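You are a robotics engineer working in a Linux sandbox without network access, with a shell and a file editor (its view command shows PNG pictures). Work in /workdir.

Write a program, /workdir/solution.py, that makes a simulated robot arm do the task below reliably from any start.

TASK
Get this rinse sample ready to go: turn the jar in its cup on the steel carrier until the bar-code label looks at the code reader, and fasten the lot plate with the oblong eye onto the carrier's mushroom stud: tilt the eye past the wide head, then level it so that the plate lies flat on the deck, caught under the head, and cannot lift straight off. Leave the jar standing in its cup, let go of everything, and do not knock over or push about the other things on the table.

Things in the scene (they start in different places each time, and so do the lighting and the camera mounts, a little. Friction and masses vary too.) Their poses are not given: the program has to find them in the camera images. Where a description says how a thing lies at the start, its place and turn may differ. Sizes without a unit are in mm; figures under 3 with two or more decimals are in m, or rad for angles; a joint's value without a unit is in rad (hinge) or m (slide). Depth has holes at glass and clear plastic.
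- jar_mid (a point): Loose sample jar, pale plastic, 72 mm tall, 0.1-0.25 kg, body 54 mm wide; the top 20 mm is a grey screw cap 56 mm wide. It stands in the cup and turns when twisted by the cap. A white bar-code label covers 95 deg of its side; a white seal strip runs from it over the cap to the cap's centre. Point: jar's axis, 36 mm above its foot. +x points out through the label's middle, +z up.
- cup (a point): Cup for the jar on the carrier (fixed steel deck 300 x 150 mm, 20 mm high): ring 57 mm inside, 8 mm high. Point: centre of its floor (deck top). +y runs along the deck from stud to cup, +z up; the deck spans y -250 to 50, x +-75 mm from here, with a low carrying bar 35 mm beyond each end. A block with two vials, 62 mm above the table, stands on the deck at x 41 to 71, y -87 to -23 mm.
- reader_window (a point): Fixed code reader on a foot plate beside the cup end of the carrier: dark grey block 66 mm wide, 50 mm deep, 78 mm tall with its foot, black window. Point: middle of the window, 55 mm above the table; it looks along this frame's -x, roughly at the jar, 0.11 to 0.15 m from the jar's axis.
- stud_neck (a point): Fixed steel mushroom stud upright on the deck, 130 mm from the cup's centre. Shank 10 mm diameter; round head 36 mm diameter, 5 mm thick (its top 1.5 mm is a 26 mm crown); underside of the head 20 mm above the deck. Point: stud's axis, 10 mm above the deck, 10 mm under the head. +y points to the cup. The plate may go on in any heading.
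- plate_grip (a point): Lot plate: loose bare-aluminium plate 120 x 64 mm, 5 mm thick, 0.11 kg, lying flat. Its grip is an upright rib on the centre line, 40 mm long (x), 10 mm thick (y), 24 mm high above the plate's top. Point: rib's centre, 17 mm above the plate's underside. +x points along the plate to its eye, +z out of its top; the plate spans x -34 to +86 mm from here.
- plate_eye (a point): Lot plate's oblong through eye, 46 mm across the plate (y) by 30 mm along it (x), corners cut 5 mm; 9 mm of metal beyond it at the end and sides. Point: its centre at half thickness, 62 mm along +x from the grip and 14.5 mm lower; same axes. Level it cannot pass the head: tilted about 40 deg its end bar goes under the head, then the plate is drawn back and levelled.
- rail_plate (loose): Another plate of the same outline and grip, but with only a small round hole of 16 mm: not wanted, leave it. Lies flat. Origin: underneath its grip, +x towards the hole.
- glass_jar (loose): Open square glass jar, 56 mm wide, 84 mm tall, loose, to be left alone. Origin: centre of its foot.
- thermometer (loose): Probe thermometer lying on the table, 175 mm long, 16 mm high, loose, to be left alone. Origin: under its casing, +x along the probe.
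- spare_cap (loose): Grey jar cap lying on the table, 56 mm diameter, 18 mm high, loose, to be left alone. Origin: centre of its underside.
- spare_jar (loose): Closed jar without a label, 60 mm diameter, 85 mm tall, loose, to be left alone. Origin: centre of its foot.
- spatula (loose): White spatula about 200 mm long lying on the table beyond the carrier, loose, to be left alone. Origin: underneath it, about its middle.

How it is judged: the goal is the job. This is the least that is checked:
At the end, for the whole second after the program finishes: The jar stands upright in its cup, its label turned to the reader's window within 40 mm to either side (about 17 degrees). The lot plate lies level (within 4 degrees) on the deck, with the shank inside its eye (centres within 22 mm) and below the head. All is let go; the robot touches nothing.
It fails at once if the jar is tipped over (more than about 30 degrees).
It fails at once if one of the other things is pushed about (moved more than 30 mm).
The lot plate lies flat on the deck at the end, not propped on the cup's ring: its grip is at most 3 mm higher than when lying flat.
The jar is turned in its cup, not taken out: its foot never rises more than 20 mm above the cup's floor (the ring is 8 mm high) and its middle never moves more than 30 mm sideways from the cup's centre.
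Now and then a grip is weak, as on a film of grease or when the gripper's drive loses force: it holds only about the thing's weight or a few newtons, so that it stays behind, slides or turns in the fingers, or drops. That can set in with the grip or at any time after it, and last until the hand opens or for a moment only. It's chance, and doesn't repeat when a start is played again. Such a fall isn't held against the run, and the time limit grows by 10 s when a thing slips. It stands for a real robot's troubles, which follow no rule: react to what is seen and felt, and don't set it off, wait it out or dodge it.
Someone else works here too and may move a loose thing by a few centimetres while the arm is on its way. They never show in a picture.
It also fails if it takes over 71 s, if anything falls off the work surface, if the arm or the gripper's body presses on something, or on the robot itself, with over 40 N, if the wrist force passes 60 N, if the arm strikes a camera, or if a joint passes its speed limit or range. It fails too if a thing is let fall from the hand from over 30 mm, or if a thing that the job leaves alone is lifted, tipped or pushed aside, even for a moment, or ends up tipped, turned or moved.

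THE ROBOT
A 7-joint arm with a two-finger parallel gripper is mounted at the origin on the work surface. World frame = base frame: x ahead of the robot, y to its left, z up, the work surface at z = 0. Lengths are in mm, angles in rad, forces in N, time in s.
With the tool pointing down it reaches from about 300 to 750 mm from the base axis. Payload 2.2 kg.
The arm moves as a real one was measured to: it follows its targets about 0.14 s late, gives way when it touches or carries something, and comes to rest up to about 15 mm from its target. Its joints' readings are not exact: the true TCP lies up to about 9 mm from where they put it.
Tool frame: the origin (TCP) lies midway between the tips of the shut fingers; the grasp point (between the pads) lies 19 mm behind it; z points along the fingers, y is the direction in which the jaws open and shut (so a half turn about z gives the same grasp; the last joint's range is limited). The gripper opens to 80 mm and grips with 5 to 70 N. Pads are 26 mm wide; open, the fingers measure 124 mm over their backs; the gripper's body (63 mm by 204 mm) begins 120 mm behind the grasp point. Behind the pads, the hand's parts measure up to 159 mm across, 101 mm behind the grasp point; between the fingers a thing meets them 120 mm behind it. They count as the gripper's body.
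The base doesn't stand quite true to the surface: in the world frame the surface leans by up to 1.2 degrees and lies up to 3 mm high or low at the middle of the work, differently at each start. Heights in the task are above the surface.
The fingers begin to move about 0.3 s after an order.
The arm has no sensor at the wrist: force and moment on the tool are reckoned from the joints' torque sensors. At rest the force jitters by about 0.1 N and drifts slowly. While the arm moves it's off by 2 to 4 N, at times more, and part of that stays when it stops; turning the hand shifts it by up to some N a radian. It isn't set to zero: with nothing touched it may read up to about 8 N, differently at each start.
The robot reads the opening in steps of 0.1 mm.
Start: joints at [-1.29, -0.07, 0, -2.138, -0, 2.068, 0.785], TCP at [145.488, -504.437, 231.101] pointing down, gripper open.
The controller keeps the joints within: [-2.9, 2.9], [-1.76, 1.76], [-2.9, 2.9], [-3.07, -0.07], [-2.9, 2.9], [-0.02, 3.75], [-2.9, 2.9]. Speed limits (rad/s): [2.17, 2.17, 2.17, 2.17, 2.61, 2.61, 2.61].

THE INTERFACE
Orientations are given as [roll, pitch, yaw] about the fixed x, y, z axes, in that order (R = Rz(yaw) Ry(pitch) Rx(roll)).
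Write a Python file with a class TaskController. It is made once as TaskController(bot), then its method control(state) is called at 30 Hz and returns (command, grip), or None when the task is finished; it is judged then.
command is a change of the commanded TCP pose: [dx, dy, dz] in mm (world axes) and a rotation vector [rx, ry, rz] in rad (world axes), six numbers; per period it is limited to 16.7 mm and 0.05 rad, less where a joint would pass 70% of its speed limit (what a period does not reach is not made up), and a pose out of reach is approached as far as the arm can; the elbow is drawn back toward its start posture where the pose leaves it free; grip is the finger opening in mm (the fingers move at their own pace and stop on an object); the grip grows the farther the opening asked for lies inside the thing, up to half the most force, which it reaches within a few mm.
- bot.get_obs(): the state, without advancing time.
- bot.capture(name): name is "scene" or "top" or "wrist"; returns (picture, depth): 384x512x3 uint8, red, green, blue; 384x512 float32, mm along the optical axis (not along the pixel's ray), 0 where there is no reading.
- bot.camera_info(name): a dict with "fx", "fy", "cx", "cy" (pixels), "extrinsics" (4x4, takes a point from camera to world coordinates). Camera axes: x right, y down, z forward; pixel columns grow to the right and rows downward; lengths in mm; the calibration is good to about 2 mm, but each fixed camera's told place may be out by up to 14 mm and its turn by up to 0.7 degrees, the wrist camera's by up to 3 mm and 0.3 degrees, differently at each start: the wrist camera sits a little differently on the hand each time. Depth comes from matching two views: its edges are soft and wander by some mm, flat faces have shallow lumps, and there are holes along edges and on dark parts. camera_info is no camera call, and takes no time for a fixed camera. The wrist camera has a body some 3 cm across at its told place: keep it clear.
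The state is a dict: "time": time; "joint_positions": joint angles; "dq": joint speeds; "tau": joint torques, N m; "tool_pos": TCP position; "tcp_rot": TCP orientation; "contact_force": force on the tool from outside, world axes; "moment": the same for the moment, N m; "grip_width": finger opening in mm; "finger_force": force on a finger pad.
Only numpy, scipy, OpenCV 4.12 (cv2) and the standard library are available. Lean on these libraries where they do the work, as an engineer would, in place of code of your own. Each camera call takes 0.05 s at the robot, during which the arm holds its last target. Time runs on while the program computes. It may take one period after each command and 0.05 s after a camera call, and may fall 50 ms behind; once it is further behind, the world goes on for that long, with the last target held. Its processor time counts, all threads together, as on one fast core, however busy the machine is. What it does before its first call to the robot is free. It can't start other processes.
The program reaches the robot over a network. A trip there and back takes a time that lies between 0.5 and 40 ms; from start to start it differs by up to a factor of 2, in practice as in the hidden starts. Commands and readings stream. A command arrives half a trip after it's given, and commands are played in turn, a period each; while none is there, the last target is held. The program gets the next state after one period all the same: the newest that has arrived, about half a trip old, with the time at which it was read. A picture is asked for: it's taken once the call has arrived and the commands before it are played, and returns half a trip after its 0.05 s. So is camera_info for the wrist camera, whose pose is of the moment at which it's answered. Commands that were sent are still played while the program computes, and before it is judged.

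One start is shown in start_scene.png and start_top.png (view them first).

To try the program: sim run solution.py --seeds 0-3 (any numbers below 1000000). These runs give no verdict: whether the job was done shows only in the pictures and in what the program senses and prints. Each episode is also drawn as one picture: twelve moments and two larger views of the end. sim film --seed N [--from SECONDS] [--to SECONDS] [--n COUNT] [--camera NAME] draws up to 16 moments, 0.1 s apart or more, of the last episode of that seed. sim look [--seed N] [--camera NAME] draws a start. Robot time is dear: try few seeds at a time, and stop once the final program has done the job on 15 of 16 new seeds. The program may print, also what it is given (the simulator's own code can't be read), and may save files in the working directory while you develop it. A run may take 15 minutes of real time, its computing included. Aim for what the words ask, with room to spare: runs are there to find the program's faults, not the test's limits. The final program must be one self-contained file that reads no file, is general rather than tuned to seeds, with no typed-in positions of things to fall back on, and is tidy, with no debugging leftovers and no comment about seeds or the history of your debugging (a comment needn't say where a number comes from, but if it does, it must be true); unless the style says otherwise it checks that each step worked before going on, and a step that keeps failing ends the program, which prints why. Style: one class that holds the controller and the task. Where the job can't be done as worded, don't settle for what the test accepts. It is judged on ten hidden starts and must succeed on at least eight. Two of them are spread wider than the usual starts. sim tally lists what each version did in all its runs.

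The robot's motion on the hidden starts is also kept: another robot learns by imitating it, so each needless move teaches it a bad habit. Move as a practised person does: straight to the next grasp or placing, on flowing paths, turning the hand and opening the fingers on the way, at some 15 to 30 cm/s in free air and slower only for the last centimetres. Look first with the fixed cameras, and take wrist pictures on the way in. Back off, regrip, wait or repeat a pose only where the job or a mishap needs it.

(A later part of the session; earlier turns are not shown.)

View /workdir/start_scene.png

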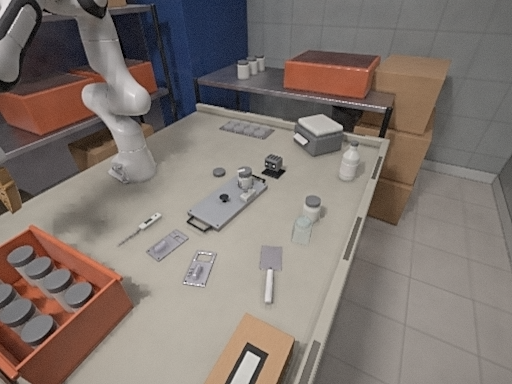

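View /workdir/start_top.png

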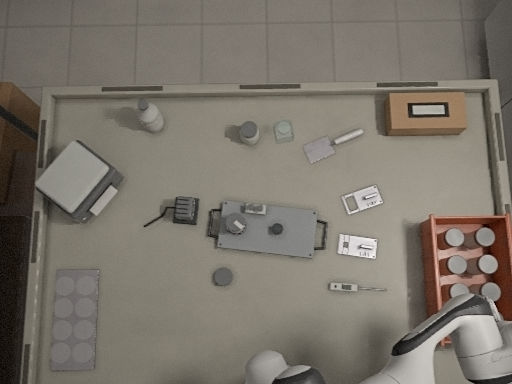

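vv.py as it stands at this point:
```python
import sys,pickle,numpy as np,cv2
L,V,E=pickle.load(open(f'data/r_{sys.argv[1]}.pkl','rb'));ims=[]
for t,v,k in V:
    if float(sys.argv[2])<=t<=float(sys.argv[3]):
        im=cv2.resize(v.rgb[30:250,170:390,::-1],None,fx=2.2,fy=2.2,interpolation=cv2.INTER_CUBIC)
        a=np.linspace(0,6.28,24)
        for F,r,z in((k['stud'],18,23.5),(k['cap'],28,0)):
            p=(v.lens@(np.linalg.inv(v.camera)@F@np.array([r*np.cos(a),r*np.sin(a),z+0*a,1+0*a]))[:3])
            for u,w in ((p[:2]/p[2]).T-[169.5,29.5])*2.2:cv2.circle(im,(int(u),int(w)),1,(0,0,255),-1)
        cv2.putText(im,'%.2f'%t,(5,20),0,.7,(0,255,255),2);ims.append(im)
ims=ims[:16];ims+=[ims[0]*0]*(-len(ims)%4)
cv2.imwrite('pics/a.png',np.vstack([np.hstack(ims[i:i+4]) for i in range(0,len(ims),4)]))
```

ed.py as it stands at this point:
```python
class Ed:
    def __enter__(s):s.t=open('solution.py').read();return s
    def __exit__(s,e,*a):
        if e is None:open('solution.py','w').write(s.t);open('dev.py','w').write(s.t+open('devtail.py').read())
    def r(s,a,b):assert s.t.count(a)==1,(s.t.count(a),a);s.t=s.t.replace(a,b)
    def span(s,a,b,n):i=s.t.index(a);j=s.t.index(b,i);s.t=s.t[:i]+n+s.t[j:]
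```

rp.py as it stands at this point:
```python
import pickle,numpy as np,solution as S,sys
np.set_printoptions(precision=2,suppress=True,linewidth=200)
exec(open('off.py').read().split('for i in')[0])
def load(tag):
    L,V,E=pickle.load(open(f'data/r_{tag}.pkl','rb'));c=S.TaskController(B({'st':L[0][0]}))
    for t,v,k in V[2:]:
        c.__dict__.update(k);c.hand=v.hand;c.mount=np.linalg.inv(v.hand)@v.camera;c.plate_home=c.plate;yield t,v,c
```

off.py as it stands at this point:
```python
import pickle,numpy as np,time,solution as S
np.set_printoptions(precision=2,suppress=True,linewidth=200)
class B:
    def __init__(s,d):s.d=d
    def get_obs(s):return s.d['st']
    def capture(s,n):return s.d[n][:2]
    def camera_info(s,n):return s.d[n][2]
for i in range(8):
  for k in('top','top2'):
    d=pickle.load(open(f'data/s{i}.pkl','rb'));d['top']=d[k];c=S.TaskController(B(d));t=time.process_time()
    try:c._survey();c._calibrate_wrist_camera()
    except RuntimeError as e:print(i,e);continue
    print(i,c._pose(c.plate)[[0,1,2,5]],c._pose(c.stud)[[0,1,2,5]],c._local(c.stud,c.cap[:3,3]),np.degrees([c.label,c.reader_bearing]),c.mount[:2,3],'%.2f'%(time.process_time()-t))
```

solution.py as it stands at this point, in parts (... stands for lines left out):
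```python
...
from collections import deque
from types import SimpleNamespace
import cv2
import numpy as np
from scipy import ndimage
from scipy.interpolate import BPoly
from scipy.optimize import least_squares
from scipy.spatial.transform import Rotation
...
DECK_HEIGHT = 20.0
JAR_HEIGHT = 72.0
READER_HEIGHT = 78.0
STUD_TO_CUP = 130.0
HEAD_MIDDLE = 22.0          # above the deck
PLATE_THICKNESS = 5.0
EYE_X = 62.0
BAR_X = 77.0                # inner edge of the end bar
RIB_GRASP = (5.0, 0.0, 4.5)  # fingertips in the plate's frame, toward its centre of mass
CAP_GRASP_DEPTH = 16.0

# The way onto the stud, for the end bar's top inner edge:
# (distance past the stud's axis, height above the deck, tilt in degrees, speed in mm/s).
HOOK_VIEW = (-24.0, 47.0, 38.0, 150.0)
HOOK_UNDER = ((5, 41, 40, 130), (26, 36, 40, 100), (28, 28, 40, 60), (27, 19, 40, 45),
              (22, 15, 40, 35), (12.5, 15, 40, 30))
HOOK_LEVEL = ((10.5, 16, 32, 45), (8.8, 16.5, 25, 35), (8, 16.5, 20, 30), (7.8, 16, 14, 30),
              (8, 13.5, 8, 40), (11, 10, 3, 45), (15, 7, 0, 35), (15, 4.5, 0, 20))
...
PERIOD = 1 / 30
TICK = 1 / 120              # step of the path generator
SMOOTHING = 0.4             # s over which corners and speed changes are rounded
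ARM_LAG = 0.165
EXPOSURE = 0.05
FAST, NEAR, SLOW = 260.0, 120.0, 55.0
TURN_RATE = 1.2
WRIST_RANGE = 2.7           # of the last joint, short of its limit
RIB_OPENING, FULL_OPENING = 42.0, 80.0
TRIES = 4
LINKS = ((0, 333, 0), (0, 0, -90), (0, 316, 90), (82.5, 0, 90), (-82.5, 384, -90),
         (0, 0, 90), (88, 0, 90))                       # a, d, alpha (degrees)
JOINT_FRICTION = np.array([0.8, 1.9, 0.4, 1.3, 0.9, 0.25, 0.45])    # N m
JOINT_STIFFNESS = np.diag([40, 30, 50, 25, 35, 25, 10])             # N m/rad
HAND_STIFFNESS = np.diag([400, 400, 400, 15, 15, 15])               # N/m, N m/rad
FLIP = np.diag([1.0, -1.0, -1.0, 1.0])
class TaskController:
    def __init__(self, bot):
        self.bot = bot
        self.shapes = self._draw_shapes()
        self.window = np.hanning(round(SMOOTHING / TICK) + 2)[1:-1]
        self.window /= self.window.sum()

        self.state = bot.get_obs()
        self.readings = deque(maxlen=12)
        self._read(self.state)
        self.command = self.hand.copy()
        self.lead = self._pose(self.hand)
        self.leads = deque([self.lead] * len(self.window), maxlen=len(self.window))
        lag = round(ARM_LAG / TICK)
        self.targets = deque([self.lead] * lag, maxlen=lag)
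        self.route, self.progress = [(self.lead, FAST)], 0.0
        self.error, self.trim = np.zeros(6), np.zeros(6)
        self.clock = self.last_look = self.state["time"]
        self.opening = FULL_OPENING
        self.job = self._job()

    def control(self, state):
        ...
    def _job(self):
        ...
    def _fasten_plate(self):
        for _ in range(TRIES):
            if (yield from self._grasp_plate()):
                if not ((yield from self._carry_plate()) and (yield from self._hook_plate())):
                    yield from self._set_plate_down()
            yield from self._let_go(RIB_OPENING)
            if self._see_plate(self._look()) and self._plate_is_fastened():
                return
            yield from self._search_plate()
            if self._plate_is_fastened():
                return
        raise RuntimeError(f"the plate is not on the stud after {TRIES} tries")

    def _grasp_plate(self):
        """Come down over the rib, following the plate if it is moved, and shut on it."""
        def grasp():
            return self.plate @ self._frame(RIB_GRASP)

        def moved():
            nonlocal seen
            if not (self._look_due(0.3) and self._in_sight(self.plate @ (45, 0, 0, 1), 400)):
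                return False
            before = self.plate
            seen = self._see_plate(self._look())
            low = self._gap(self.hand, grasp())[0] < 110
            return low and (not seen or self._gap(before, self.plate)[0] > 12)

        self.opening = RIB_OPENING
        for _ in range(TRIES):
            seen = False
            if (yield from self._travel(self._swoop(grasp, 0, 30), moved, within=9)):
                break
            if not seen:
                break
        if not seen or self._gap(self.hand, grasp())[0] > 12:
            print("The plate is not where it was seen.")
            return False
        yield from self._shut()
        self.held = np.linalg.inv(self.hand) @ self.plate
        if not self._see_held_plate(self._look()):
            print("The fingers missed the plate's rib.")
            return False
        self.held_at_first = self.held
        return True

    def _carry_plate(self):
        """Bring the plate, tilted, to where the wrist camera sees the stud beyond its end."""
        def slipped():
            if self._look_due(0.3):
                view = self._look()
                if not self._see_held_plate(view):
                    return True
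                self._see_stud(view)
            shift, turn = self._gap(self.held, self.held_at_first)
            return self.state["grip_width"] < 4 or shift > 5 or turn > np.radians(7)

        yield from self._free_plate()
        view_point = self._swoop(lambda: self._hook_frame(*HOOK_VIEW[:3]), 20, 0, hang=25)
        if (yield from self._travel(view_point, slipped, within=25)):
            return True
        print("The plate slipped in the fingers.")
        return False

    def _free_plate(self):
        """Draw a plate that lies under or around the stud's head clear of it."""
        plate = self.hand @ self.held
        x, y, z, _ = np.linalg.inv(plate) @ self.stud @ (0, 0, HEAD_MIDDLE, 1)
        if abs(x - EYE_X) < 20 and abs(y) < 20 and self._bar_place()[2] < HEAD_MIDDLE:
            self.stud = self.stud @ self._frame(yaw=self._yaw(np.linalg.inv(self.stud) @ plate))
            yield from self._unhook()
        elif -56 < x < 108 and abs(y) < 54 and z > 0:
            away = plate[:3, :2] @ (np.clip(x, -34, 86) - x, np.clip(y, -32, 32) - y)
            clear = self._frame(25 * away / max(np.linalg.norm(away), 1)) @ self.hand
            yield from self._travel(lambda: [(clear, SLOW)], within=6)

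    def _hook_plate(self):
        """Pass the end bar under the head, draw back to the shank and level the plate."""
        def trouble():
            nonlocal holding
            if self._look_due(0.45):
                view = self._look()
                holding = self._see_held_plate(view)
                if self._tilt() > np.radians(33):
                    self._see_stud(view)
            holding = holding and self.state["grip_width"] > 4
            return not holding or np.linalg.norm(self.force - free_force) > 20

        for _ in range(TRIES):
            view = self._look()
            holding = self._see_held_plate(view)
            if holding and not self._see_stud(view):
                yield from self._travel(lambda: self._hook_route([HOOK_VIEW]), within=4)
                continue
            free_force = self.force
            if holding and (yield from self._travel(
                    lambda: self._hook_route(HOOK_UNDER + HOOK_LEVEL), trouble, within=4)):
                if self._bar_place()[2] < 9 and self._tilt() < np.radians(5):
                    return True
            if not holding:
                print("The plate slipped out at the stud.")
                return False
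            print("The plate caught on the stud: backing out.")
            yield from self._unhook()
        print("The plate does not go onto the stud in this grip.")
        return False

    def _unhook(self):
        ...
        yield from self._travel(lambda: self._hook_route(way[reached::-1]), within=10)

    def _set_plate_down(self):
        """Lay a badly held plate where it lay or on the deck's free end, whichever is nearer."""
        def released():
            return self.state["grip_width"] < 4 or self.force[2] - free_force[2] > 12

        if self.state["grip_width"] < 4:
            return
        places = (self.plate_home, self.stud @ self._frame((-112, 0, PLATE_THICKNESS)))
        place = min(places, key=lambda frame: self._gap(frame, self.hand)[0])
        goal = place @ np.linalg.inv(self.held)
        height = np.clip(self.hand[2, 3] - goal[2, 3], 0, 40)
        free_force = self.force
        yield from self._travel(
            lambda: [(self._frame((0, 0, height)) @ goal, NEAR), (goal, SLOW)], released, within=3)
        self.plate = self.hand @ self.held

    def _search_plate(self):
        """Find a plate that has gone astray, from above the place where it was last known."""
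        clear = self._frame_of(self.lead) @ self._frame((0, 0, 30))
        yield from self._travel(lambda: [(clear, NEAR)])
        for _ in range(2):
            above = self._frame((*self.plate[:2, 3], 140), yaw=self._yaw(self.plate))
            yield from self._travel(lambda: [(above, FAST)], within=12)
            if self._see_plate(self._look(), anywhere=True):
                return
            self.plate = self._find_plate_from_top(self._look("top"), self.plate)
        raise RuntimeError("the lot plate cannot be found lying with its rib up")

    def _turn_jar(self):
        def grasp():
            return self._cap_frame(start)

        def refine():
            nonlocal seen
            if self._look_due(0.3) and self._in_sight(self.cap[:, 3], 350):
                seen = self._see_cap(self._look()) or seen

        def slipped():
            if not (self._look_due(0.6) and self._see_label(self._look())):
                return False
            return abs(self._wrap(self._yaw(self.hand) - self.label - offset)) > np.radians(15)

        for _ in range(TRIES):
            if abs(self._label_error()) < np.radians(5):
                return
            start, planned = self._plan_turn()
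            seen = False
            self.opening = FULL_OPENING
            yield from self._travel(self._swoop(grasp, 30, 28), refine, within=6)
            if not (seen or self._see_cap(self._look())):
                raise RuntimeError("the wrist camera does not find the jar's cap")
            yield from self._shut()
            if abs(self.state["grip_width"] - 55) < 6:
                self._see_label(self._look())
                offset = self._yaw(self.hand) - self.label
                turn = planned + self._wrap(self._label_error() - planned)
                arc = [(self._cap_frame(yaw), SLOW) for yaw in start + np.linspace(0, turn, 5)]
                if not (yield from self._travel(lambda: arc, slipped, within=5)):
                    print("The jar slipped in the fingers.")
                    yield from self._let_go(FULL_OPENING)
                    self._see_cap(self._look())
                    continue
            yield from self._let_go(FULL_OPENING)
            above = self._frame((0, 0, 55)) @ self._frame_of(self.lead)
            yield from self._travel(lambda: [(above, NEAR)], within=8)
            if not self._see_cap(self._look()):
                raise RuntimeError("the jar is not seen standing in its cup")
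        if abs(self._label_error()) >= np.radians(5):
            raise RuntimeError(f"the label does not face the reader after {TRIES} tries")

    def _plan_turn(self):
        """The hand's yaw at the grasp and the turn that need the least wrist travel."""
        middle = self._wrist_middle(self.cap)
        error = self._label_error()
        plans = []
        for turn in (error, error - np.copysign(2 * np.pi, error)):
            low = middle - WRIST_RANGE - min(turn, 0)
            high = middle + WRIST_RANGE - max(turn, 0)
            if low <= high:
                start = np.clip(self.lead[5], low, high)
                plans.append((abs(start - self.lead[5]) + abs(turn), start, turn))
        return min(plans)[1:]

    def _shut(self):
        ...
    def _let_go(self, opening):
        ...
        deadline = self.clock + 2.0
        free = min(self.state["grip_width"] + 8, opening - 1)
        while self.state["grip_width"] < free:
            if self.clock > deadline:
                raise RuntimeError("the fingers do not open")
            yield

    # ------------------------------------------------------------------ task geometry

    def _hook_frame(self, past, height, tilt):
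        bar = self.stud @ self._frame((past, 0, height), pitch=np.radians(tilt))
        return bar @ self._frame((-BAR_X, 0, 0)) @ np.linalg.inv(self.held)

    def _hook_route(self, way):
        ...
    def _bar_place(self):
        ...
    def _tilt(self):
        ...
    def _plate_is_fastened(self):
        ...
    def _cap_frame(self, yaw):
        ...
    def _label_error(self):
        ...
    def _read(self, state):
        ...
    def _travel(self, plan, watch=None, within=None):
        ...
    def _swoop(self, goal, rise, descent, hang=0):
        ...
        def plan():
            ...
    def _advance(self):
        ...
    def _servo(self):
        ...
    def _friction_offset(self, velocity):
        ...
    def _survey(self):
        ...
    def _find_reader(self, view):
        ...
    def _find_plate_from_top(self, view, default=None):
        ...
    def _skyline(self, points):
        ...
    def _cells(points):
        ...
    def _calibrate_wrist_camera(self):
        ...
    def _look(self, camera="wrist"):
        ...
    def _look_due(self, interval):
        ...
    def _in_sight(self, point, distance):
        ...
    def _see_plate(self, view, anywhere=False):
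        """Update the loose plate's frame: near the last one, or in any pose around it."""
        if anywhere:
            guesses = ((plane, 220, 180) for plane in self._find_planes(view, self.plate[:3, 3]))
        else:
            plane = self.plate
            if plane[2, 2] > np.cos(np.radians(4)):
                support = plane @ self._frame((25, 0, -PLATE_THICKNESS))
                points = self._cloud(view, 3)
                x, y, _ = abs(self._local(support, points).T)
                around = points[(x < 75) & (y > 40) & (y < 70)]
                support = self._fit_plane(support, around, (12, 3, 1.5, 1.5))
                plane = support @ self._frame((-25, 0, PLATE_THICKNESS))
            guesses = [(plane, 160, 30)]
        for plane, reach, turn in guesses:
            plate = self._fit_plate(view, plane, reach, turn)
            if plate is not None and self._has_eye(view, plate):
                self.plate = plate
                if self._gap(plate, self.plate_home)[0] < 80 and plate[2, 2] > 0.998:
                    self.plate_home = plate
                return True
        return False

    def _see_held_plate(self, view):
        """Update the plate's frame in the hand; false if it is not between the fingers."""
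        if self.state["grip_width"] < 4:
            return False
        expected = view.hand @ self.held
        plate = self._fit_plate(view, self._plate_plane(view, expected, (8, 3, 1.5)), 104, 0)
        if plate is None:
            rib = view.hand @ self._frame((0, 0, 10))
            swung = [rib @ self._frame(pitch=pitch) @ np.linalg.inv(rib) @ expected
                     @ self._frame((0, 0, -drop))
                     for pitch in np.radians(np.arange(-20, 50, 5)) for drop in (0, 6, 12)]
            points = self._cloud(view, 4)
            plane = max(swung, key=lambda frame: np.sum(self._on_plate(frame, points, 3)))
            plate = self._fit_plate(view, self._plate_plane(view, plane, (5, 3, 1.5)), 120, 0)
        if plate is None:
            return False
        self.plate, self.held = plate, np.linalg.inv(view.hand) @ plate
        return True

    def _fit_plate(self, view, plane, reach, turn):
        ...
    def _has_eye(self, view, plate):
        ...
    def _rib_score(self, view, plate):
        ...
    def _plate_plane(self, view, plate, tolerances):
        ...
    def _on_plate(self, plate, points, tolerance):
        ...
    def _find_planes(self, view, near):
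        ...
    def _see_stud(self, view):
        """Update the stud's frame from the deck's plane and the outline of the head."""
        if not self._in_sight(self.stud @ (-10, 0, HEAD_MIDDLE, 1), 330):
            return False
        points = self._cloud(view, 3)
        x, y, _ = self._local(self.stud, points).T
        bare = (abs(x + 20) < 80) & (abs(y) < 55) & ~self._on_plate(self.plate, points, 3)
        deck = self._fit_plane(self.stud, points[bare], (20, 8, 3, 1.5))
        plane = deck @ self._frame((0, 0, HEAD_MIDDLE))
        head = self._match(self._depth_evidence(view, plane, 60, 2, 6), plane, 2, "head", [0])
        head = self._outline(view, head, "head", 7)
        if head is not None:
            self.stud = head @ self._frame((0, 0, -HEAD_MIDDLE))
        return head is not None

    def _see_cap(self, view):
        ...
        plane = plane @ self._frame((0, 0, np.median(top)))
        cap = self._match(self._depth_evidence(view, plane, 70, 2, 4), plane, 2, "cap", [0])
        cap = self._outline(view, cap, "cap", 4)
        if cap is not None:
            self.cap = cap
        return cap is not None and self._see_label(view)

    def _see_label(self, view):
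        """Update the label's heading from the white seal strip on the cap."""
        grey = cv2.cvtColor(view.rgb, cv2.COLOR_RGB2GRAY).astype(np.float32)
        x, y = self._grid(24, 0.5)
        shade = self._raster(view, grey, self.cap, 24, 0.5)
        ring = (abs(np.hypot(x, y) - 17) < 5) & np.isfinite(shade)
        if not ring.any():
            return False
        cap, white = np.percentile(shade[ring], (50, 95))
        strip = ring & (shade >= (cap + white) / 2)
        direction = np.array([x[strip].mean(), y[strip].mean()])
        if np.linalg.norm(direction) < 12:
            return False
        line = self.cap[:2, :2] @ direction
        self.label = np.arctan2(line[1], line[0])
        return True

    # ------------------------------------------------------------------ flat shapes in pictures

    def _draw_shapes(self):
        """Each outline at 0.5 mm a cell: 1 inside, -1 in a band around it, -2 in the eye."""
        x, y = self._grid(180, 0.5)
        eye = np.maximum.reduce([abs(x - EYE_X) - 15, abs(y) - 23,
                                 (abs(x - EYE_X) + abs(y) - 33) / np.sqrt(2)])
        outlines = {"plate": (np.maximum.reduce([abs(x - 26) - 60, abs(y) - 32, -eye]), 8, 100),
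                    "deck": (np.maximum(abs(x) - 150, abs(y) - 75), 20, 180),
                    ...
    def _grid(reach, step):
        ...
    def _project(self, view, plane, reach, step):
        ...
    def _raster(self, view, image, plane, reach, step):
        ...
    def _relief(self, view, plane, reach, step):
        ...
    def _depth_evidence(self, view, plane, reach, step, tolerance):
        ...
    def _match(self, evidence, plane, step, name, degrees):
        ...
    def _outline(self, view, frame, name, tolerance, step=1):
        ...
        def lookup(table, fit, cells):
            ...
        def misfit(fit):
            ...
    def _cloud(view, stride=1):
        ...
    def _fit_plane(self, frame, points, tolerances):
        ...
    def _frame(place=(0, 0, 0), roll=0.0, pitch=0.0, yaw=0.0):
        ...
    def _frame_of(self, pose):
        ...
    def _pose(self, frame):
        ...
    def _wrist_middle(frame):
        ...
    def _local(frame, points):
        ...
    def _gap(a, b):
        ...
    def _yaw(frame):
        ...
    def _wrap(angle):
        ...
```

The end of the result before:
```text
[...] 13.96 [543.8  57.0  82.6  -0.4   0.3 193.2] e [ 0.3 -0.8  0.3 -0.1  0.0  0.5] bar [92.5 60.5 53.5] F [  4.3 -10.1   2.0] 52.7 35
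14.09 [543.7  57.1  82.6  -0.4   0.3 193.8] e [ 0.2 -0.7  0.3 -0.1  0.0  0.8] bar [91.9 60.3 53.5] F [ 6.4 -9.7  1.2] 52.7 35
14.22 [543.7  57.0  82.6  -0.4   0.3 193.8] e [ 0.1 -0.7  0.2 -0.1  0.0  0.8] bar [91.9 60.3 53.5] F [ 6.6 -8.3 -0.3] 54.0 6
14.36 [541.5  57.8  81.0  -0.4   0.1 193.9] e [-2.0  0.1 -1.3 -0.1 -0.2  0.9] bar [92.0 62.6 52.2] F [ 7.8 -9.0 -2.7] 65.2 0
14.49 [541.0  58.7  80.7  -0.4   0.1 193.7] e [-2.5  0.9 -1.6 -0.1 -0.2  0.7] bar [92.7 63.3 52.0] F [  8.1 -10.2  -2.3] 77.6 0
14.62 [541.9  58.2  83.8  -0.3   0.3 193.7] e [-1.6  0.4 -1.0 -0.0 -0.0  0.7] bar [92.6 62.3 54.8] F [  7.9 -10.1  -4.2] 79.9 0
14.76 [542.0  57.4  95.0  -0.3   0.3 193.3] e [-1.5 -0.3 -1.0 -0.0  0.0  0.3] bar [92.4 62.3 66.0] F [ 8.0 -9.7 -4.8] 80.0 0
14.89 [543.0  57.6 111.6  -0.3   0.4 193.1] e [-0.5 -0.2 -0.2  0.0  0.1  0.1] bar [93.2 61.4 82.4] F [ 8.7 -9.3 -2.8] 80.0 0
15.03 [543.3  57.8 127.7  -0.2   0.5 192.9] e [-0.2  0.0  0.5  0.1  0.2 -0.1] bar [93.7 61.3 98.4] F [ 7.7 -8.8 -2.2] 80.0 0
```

```bash
cd /workdir; sed -i 's/30:250,170/80:300,170/;s/29\.5/79.5/' vv.py; python3 vv.py 24095 9 16
```

View /workdir/pics/a.png

View /workdir/pics/film_13_0.png

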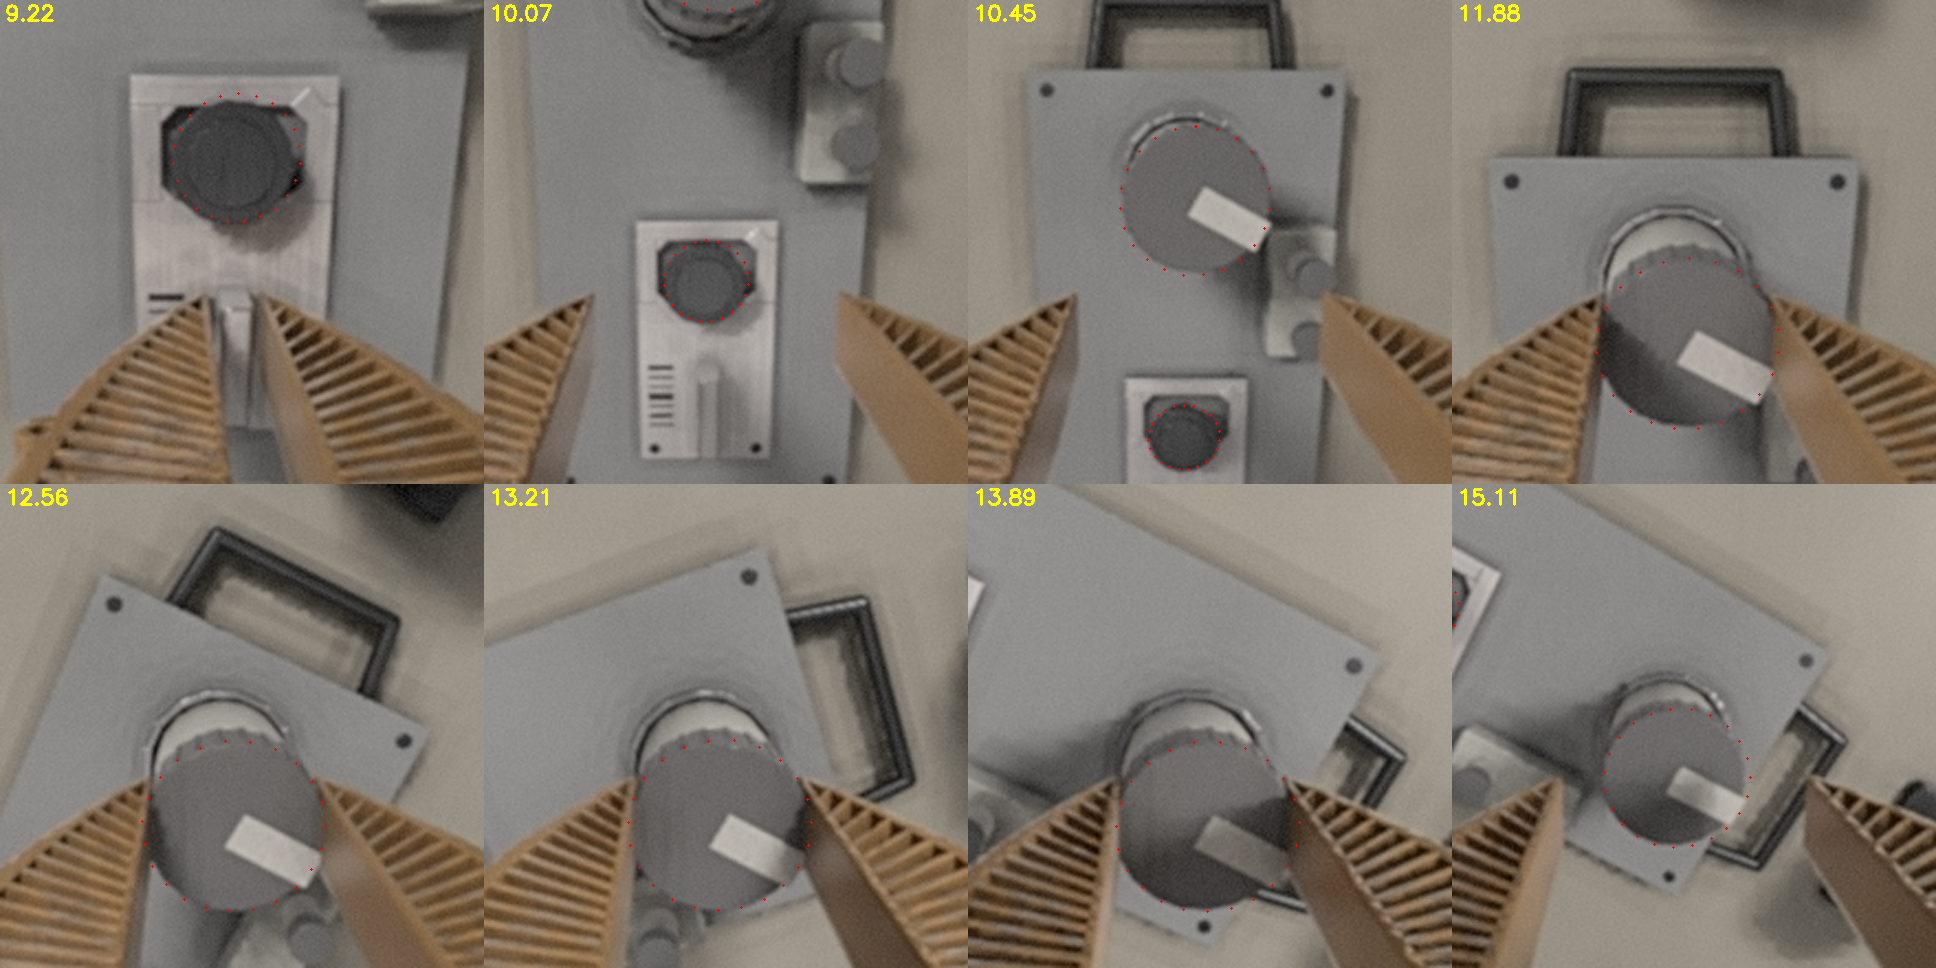

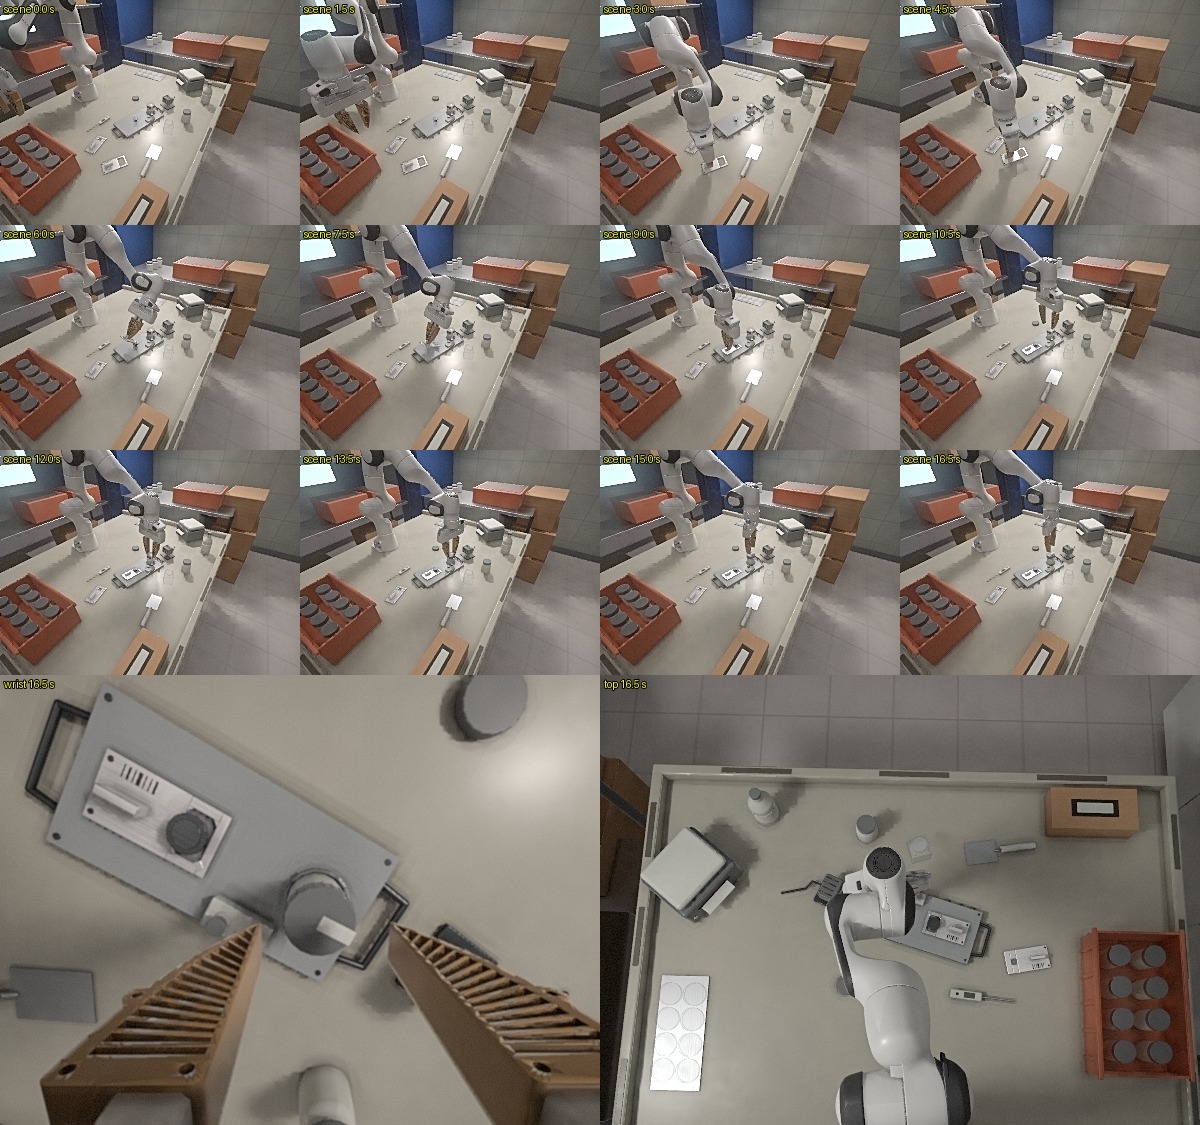

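```bash
cd /workdir; python3 - <<'E'
from ed import Ed
with Ed() as e:
    e.r('''        self.job = self._job()
''','''        self.held = None            # the plate's frame in the hand, once it has been grasped
        self.stud_seen_at = -np.inf
        self.job = self._job()
''')
    e.r('CAP_GRASP_DEPTH = 16.0\n','CAP_GRASP_DEPTH = 16.0\nSTRIP_WIDTH = 13.0\n')
    e.span('            if self._see_plate(self._look()) and self._plate_is_fastened()','            if self._plate_is_fastened():\n                return\n        raise','''            if not self._see_plate(self._look()):
                yield from self._search_plate()
''')
    e.span('''            seen = False
            if (yield from self._travel(self._swoop(grasp, 0, 30)''','        if not seen or self._gap','''            x, y, z = self._local(grasp(), self.lead[:3])
            seen = astride = abs(x) < 30 and abs(y) < 9 and z < 30
            plan = (lambda: [(grasp(), SLOW)]) if astride else self._swoop(grasp, max(30 - z, 0), 30)
            if (yield from self._travel(plan, moved, within=9)) or not seen:
                break
''')
    e.r('''return self.state["grip_width"] < 4 or shift > 5''','''return self._hand_is_empty() or shift > 5''')
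    e.r('slipped, within=25','slipped, within=30')
    e.r('''            self.stud = self.stud @ self._frame(yaw=self._yaw(np.linalg.inv(self.stud) @ plate))
''','')
    e.span('        def trouble():','            print("The plate caught','''        def trouble():
            if self._look_due(0.45):
                view = self._look()
                if self._see_held_plate(view) and self._tilt() > np.radians(33):
                    self._see_stud(view)
            return self._hand_is_empty() or np.linalg.norm(self.force - free_force) > 20

        for _ in range(TRIES):
            if self.clock - self.stud_seen_at > 0.3:
                view = self._look()
                if not self._see_held_plate(view):
                    break
                if not self._see_stud(view):
                    yield from self._travel(lambda: self._hook_route([HOOK_VIEW]), within=4)
                    continue
            free_force = self.force
            through = yield from self._travel(
                lambda: self._hook_route(HOOK_UNDER + HOOK_LEVEL), trouble, within=4)
            if self._hand_is_empty():
                print("The plate slipped out at the stud.")
                return False
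            if through and self._bar_place()[2] < 10 and self._tilt() < np.radians(8):
                return True
''')
    e.span('        def released():','    def _plan_turn','''        def released():
            return self._hand_is_empty() or np.linalg.norm(self.force - free_force) > 18

        if not self._hand_is_empty():
            places = (self.plate_home, self.stud @ self._frame((-112, 0, PLATE_THICKNESS)))
            place = min(places, key=lambda frame: self._gap(frame, self.hand)[0])
            pose = self._pose(place @ np.linalg.inv(self.held))
            pose[4] = np.clip(pose[4], -0.3, 0.3)
            goal = self._frame_of(pose)
            above = self._frame((0, 0, np.clip(self._gap(goal, self.hand)[0], 0, 50))) @ goal
            free_force = self.force
            yield from self._travel(lambda: [(above, 200), (goal, SLOW)], released, within=4)
        self.plate = self.hand @ self.held

    def _search_plate(self):
        """Find a plate that has gone astray, from above the place where it was last known."""
        clear = self._frame_of(self.lead) @ self._frame((0, 0, 30))
        yield from self._travel(lambda: [(clear, NEAR)])
        for back in (45, 90):
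            above = (self._frame((*self.plate[:2, 3], 160), yaw=self._yaw(self.plate))
                     @ self._frame((-back, 0, 0)))
            above[2, 3] = max(above[2, 3], self._skyline(above[None, :3, 3])[0] + 30)
            yield from self._travel(lambda: [(above, FAST)], within=12)
            if self._see_plate(self._look(), anywhere=True):
                return
            self.plate = self._find_plate_from_top(self._look("top"), self.plate)
        raise RuntimeError("the lot plate cannot be found lying with its rib up")

    def _turn_jar(self):
        def grasp():
            return self._cap_frame(self._plan_turn(yaw_before)[0])

        def refine():
            nonlocal seen
            if self._look_due(0.3) and self._in_sight(self.cap[:, 3], 350):
                seen = self._see_cap(self._look()) or seen

        self.cap = self.stud @ self._frame((STUD_TO_CUP, 0, JAR_HEIGHT))
        self.opening = FULL_OPENING
        seen, yaw_before = False, self.lead[5]
        yield from self._travel(self._swoop(grasp, 30, 28), refine, within=8)
        if not (seen or self._see_cap(self._look())):
            raise RuntimeError("the wrist camera does not find the jar's cap")
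        for _ in range(TRIES):
            if abs(self._label_error()) < LABEL_TOLERANCE:
                break
            yield from self._travel(lambda: [(grasp(), SLOW)], within=8)
            yield from self._twist_cap(*self._plan_turn(yaw_before))
            yield from self._let_go(FULL_OPENING)
            if not (self._see_cap(self._look()) or self._see_cap(self._look())):
                raise RuntimeError("the jar is not seen standing in its cup")
            yaw_before = self.lead[5]
        above = self._frame((0, 0, 55)) @ self._frame_of(self.lead)
        yield from self._travel(lambda: [(above, NEAR)], within=6)
        if abs(self._label_error()) >= LABEL_TOLERANCE:
            raise RuntimeError(f"the label does not face the reader after {TRIES} tries")

    def _twist_cap(self, start, turn):
        """Grip the cap and turn it, for as long as the seal strip keeps up with the hand."""
        def slipped():
            if not (self._look_due(0.5) and self._see_label(view := self._look())):
                return False
            return abs(self._wrap(self._yaw(view.hand) - self.label - offset)) > np.radians(12)

        offset = start - self.label
        yield from self._shut()
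        if abs(self.state["grip_width"] - 55) > 6:
            print("The fingers missed the jar's cap.")
            return
        arc = [(self._cap_frame(yaw), SLOW) for yaw in start + np.linspace(0, turn, 5)]
        if not (yield from self._travel(lambda: arc, slipped, within=6)):
            print("The jar slipped in the fingers.")

''')
    e.r('def _plan_turn(self):','def _plan_turn(self, yaw):')
    e.r('need the least wrist travel."""','need the least wrist travel from a yaw."""')
    e.r('np.clip(self.lead[5], low, high)','np.clip(yaw, low, high)')
    e.r('abs(start - self.lead[5])','abs(start - yaw)')
    e.r('STRIP_WIDTH = 13.0\n','STRIP_WIDTH = 13.0\nLABEL_TOLERANCE = np.radians(6)\n')
    e.r('''    # ------------------------------------------------------------------ task geometry''','''    def _hand_is_empty(self):
        return self.state["grip_width"] < 4

    # ------------------------------------------------------------------ task geometry''')
    e.r('''        if self.state["grip_width"] < 4:
            return False''','''        if self._hand_is_empty():
            return False''')
    e.r('''                if self._gap(plate, self.plate_home)[0] < 80 and plate[2, 2] > 0.998:
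''','''                if self.held is None:
                    # The untouched plate shows how far the top camera's heights are out.
                    self.stud[2, 3] += plate[2, 3] - self.plate_home[2, 3]
''')
    e.r('(view, plane, 60, 2, 6)','(view, plane, 70, 2, 6)')
    e.r('''            self.stud = head @ self._frame((0, 0, -HEAD_MIDDLE))
''','''            self.stud, self.stud_seen_at = head @ self._frame((0, 0, -HEAD_MIDDLE)), self.last_look
''')
    e.span('    def _see_label','    # ------------------------------------------------------------------ flat','''    def _see_label(self, view):
        """Update the label's heading from the two long edges of the cap's white seal strip."""
        grey = cv2.cvtColor(view.rgb, cv2.COLOR_RGB2GRAY).astype(np.float32)
        shade = np.nan_to_num(self._raster(view, np.log(grey + 5), self.cap, 32, 0.5))
        blur = 1 + np.linalg.norm(self.cap[:, 3] - view.camera[:, 3]) / view.lens[0, 0]
        inner, outer = round(STRIP_WIDTH - 1.5 * blur), round(STRIP_WIDTH + 1.5 * blur)
        rows = 64 + np.arange(-round(2 * blur), round(2 * blur) + 1)
        scores = []
        for degrees in range(0, 360, 2):
            turn = cv2.getRotationMatrix2D((64, 64), degrees, 1)
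            spoke = cv2.warpAffine(shade, turn, (112, 129))[:, 68:]
            steps = np.minimum(spoke[rows - inner] - spoke[rows - outer],
                               spoke[rows + inner] - spoke[rows + outer])
            scores.append(np.clip(steps, -0.2, 0.7).mean(axis=1).max())
        scores = ndimage.gaussian_filter1d(scores, 1.5, mode="wrap")
        if scores.max() < 0.08:
            return False
        self.label = self._yaw(self.cap @ self._frame(yaw=np.radians(2 * scores.argmax())))
        return True

''')
E
sed 's/^\( *\)if scores.max() < /\1print("[%.2f]"%scores.max(),end="")\n&/' solution.py > dbg.py; sed 's/solution as S/dbg as S/' off.py | python3 - | cut -c1-8,85-125; python3 - <<'E'
import rp,dbg;rp.S=dbg
from rp import *
for t,v,c in load(24095):
    if 10<t: print(t,c._see_label(v),np.degrees(c.label).round(1),c._see_cap(v),np.degrees([c.label,c._wrap(c._yaw(v.hand)-c.label)]),c.cap[:3,3])
E
sim run dev.py --seeds 1-4
```

```text
[0.59]0 01  72.  ] [-44.31  72.88] [73.17 16.53] 
[0.60]0 23  72.  ] [-44.89  71.66] [73.17 16.53] 
[0.54]1 2   72.  ] [-98.5  104.01] [72.3  13.37] 
[0.54]1 19  72.  ] [-96.85 103.21] [72.3  13.37] 
[0.45]2 67  72.  ] [129.95  81.12] [73.79 15.92] 
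[0.47]2 83  72.  ] [132.03  81.36] [73.79 15.92] 
[0.52]3 85  72.  ] [-178.21   85.62] [71.26 15.57
[0.51]3 86  72.  ] [-177.41   86.61] [71.26 15.57
[0.49]4 44  72.  ] [168.11  65.09] [70.85 15.6 ] 
[0.49]4 69  72.  ] [170.24  64.54] [70.85 15.6 ] 
[0.44]5 21  72.  ] [130.97  93.6 ] [69.6  16.26] 
[0.46]5 79  72.  ] [137.94  93.64] [69.6  16.26] 
[0.45]6 29  72.  ] [-140.04   80.22] [71.57 16.48
[0.44]6 24  72.  ] [-139.36   79.81] [71.57 16.48
[0.44]7 36  72.  ] [-12.03  72.86] [71.52 14.67] 
[0.47]7 06  72.  ] [-13.27  74.27] [71.52 14.67] 
[0.54][0.54]10.0667 True -46.3 True [-44.35 117.49] [542.01  56.59  97.85]
[0.54][0.54]10.45 True -44.3 True [-46.35 119.79] [543.45  57.64  98.32]
[0.54][0.51]11.875 True -44.3 True [-46.35 119.8 ] [544.12  58.9   98.67]
[0.54][0.53]12.5583 True -20.3 True [-22.35 120.8 ] [544.02  58.81  98.67]
[0.56][0.54]13.2083 True 25.7 True [ 23.65 120.35] [543.14  58.5   98.75]
[0.56][0.52]13.8917 True 69.7 True [ 69.65 120.01] [542.37  56.7   98.7 ]
[0.49][0.48]15.1083 True 75.7 True [ 73.65 119.25] [542.43  56.19  98.5 ]
seed 1: stopped at 0.25 s: the program stopped with an error, or used up its computing time (0.25 s, 0.15 s of it while the program computed)
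  peaks (forces smoothed over 0.04 s; joint_speed as a share of its limit): {'wrist_N': 0.05, 'joint_speed': 0.0}
  printed:
    Traceback (most recent call last):
      File "/workdir/dev.py", line 881, in control
        bar=s._bar_place()[:3] if hasattr(s,'held') else np.zeros(3)
            ~~~~~~~~~~~~^^
      File "/workdir/dev.py", line 330, in _bar_place
        return np.linalg.inv(self.stud) @ self.hand @ self.held @ (BAR_X, 0, 0, 1)
               ~~~~~~~~~~~~~~~~~~~~~~~~~~~~~~~~~~~~~^~~~~~~~~~~
    ValueError: matmul: Input operand 1 does not have enough dimensions (has 0, gufunc core with signature (n?,k),(k,m?)->(n?,m?) requires 1)
seed 2: stopped at 0.25 s: the program stopped with an error, or used up its computing time (0.25 s, 0.15 s of it while the program computed)
  peaks (forces smoothed over 0.04 s; joint_speed as a share of its limit): {'wrist_N': 0.04, 'joint_speed': 0.0}
  printed:
    Traceback (most recent call last):
      File "/workdir/dev.py", line 881, in control
        bar=s._bar_place()[:3] if hasattr(s,'held') else np.zeros(3)
            ~~~~~~~~~~~~^^
      File "/workdir/dev.py", line 330, in _bar_place
        return np.linalg.inv(self.stud) @ self.hand @ self.held @ (BAR_X, 0, 0, 1)
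               ~~~~~~~~~~~~~~~~~~~~~~~~~~~~~~~~~~~~~^~~~~~~~~~~
    ValueError: matmul: Input operand 1 does not have enough dimensions (has 0, gufunc core with signature (n?,k),(k,m?)->(n?,m?) requires 1)
seed 3: stopped at 0.25 s: the program stopped with an error, or used up its computing time (0.25 s, 0.15 s of it while the program computed)
  peaks (forces smoothed over 0.04 s; joint_speed as a share of its limit): {'wrist_N': 0.03, 'joint_speed': 0.0}
  printed:
    Traceback (most recent call last):
      File "/workdir/dev.py", line 881, in control
        bar=s._bar_place()[:3] if hasattr(s,'held') else np.zeros(3)
            ~~~~~~~~~~~~^^
      File "/workdir/dev.py", line 330, in _bar_place
        return np.linalg.inv(self.stud) @ self.hand @ self.held @ (BAR_X, 0, 0, 1)
               ~~~~~~~~~~~~~~~~~~~~~~~~~~~~~~~~~~~~~^~~~~~~~~~~
    ValueError: matmul: Input operand 1 does not have enough dimensions (has 0, gufunc core with signature (n?,k),(k,m?)->(n?,m?) requires 1)
seed 4: stopped at 0.26 s: the program stopped with an error, or used up its computing time (0.26 s, 0.15 s of it while the program computed)
  peaks (forces smoothed over 0.04 s; joint_speed as a share of its limit): {'wrist_N': 0.04, 'joint_speed': 0.0}
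  printed:
    Traceback (most recent call last):
      File "/workdir/dev.py", line 881, in control
        bar=s._bar_place()[:3] if hasattr(s,'held') else np.zeros(3)
            ~~~~~~~~~~~~^^
      File "/workdir/dev.py", line 330, in _bar_place
        return np.linalg.inv(self.stud) @ self.hand @ self.held @ (BAR_X, 0, 0, 1)
               ~~~~~~~~~~~~~~~~~~~~~~~~~~~~~~~~~~~~~^~~~~~~~~~~
    ValueError: matmul: Input operand 1 does not have enough dimensions (has 0, gufunc core with signature (n?,k),(k,m?)->(n?,m?) requires 1)
4 run
```

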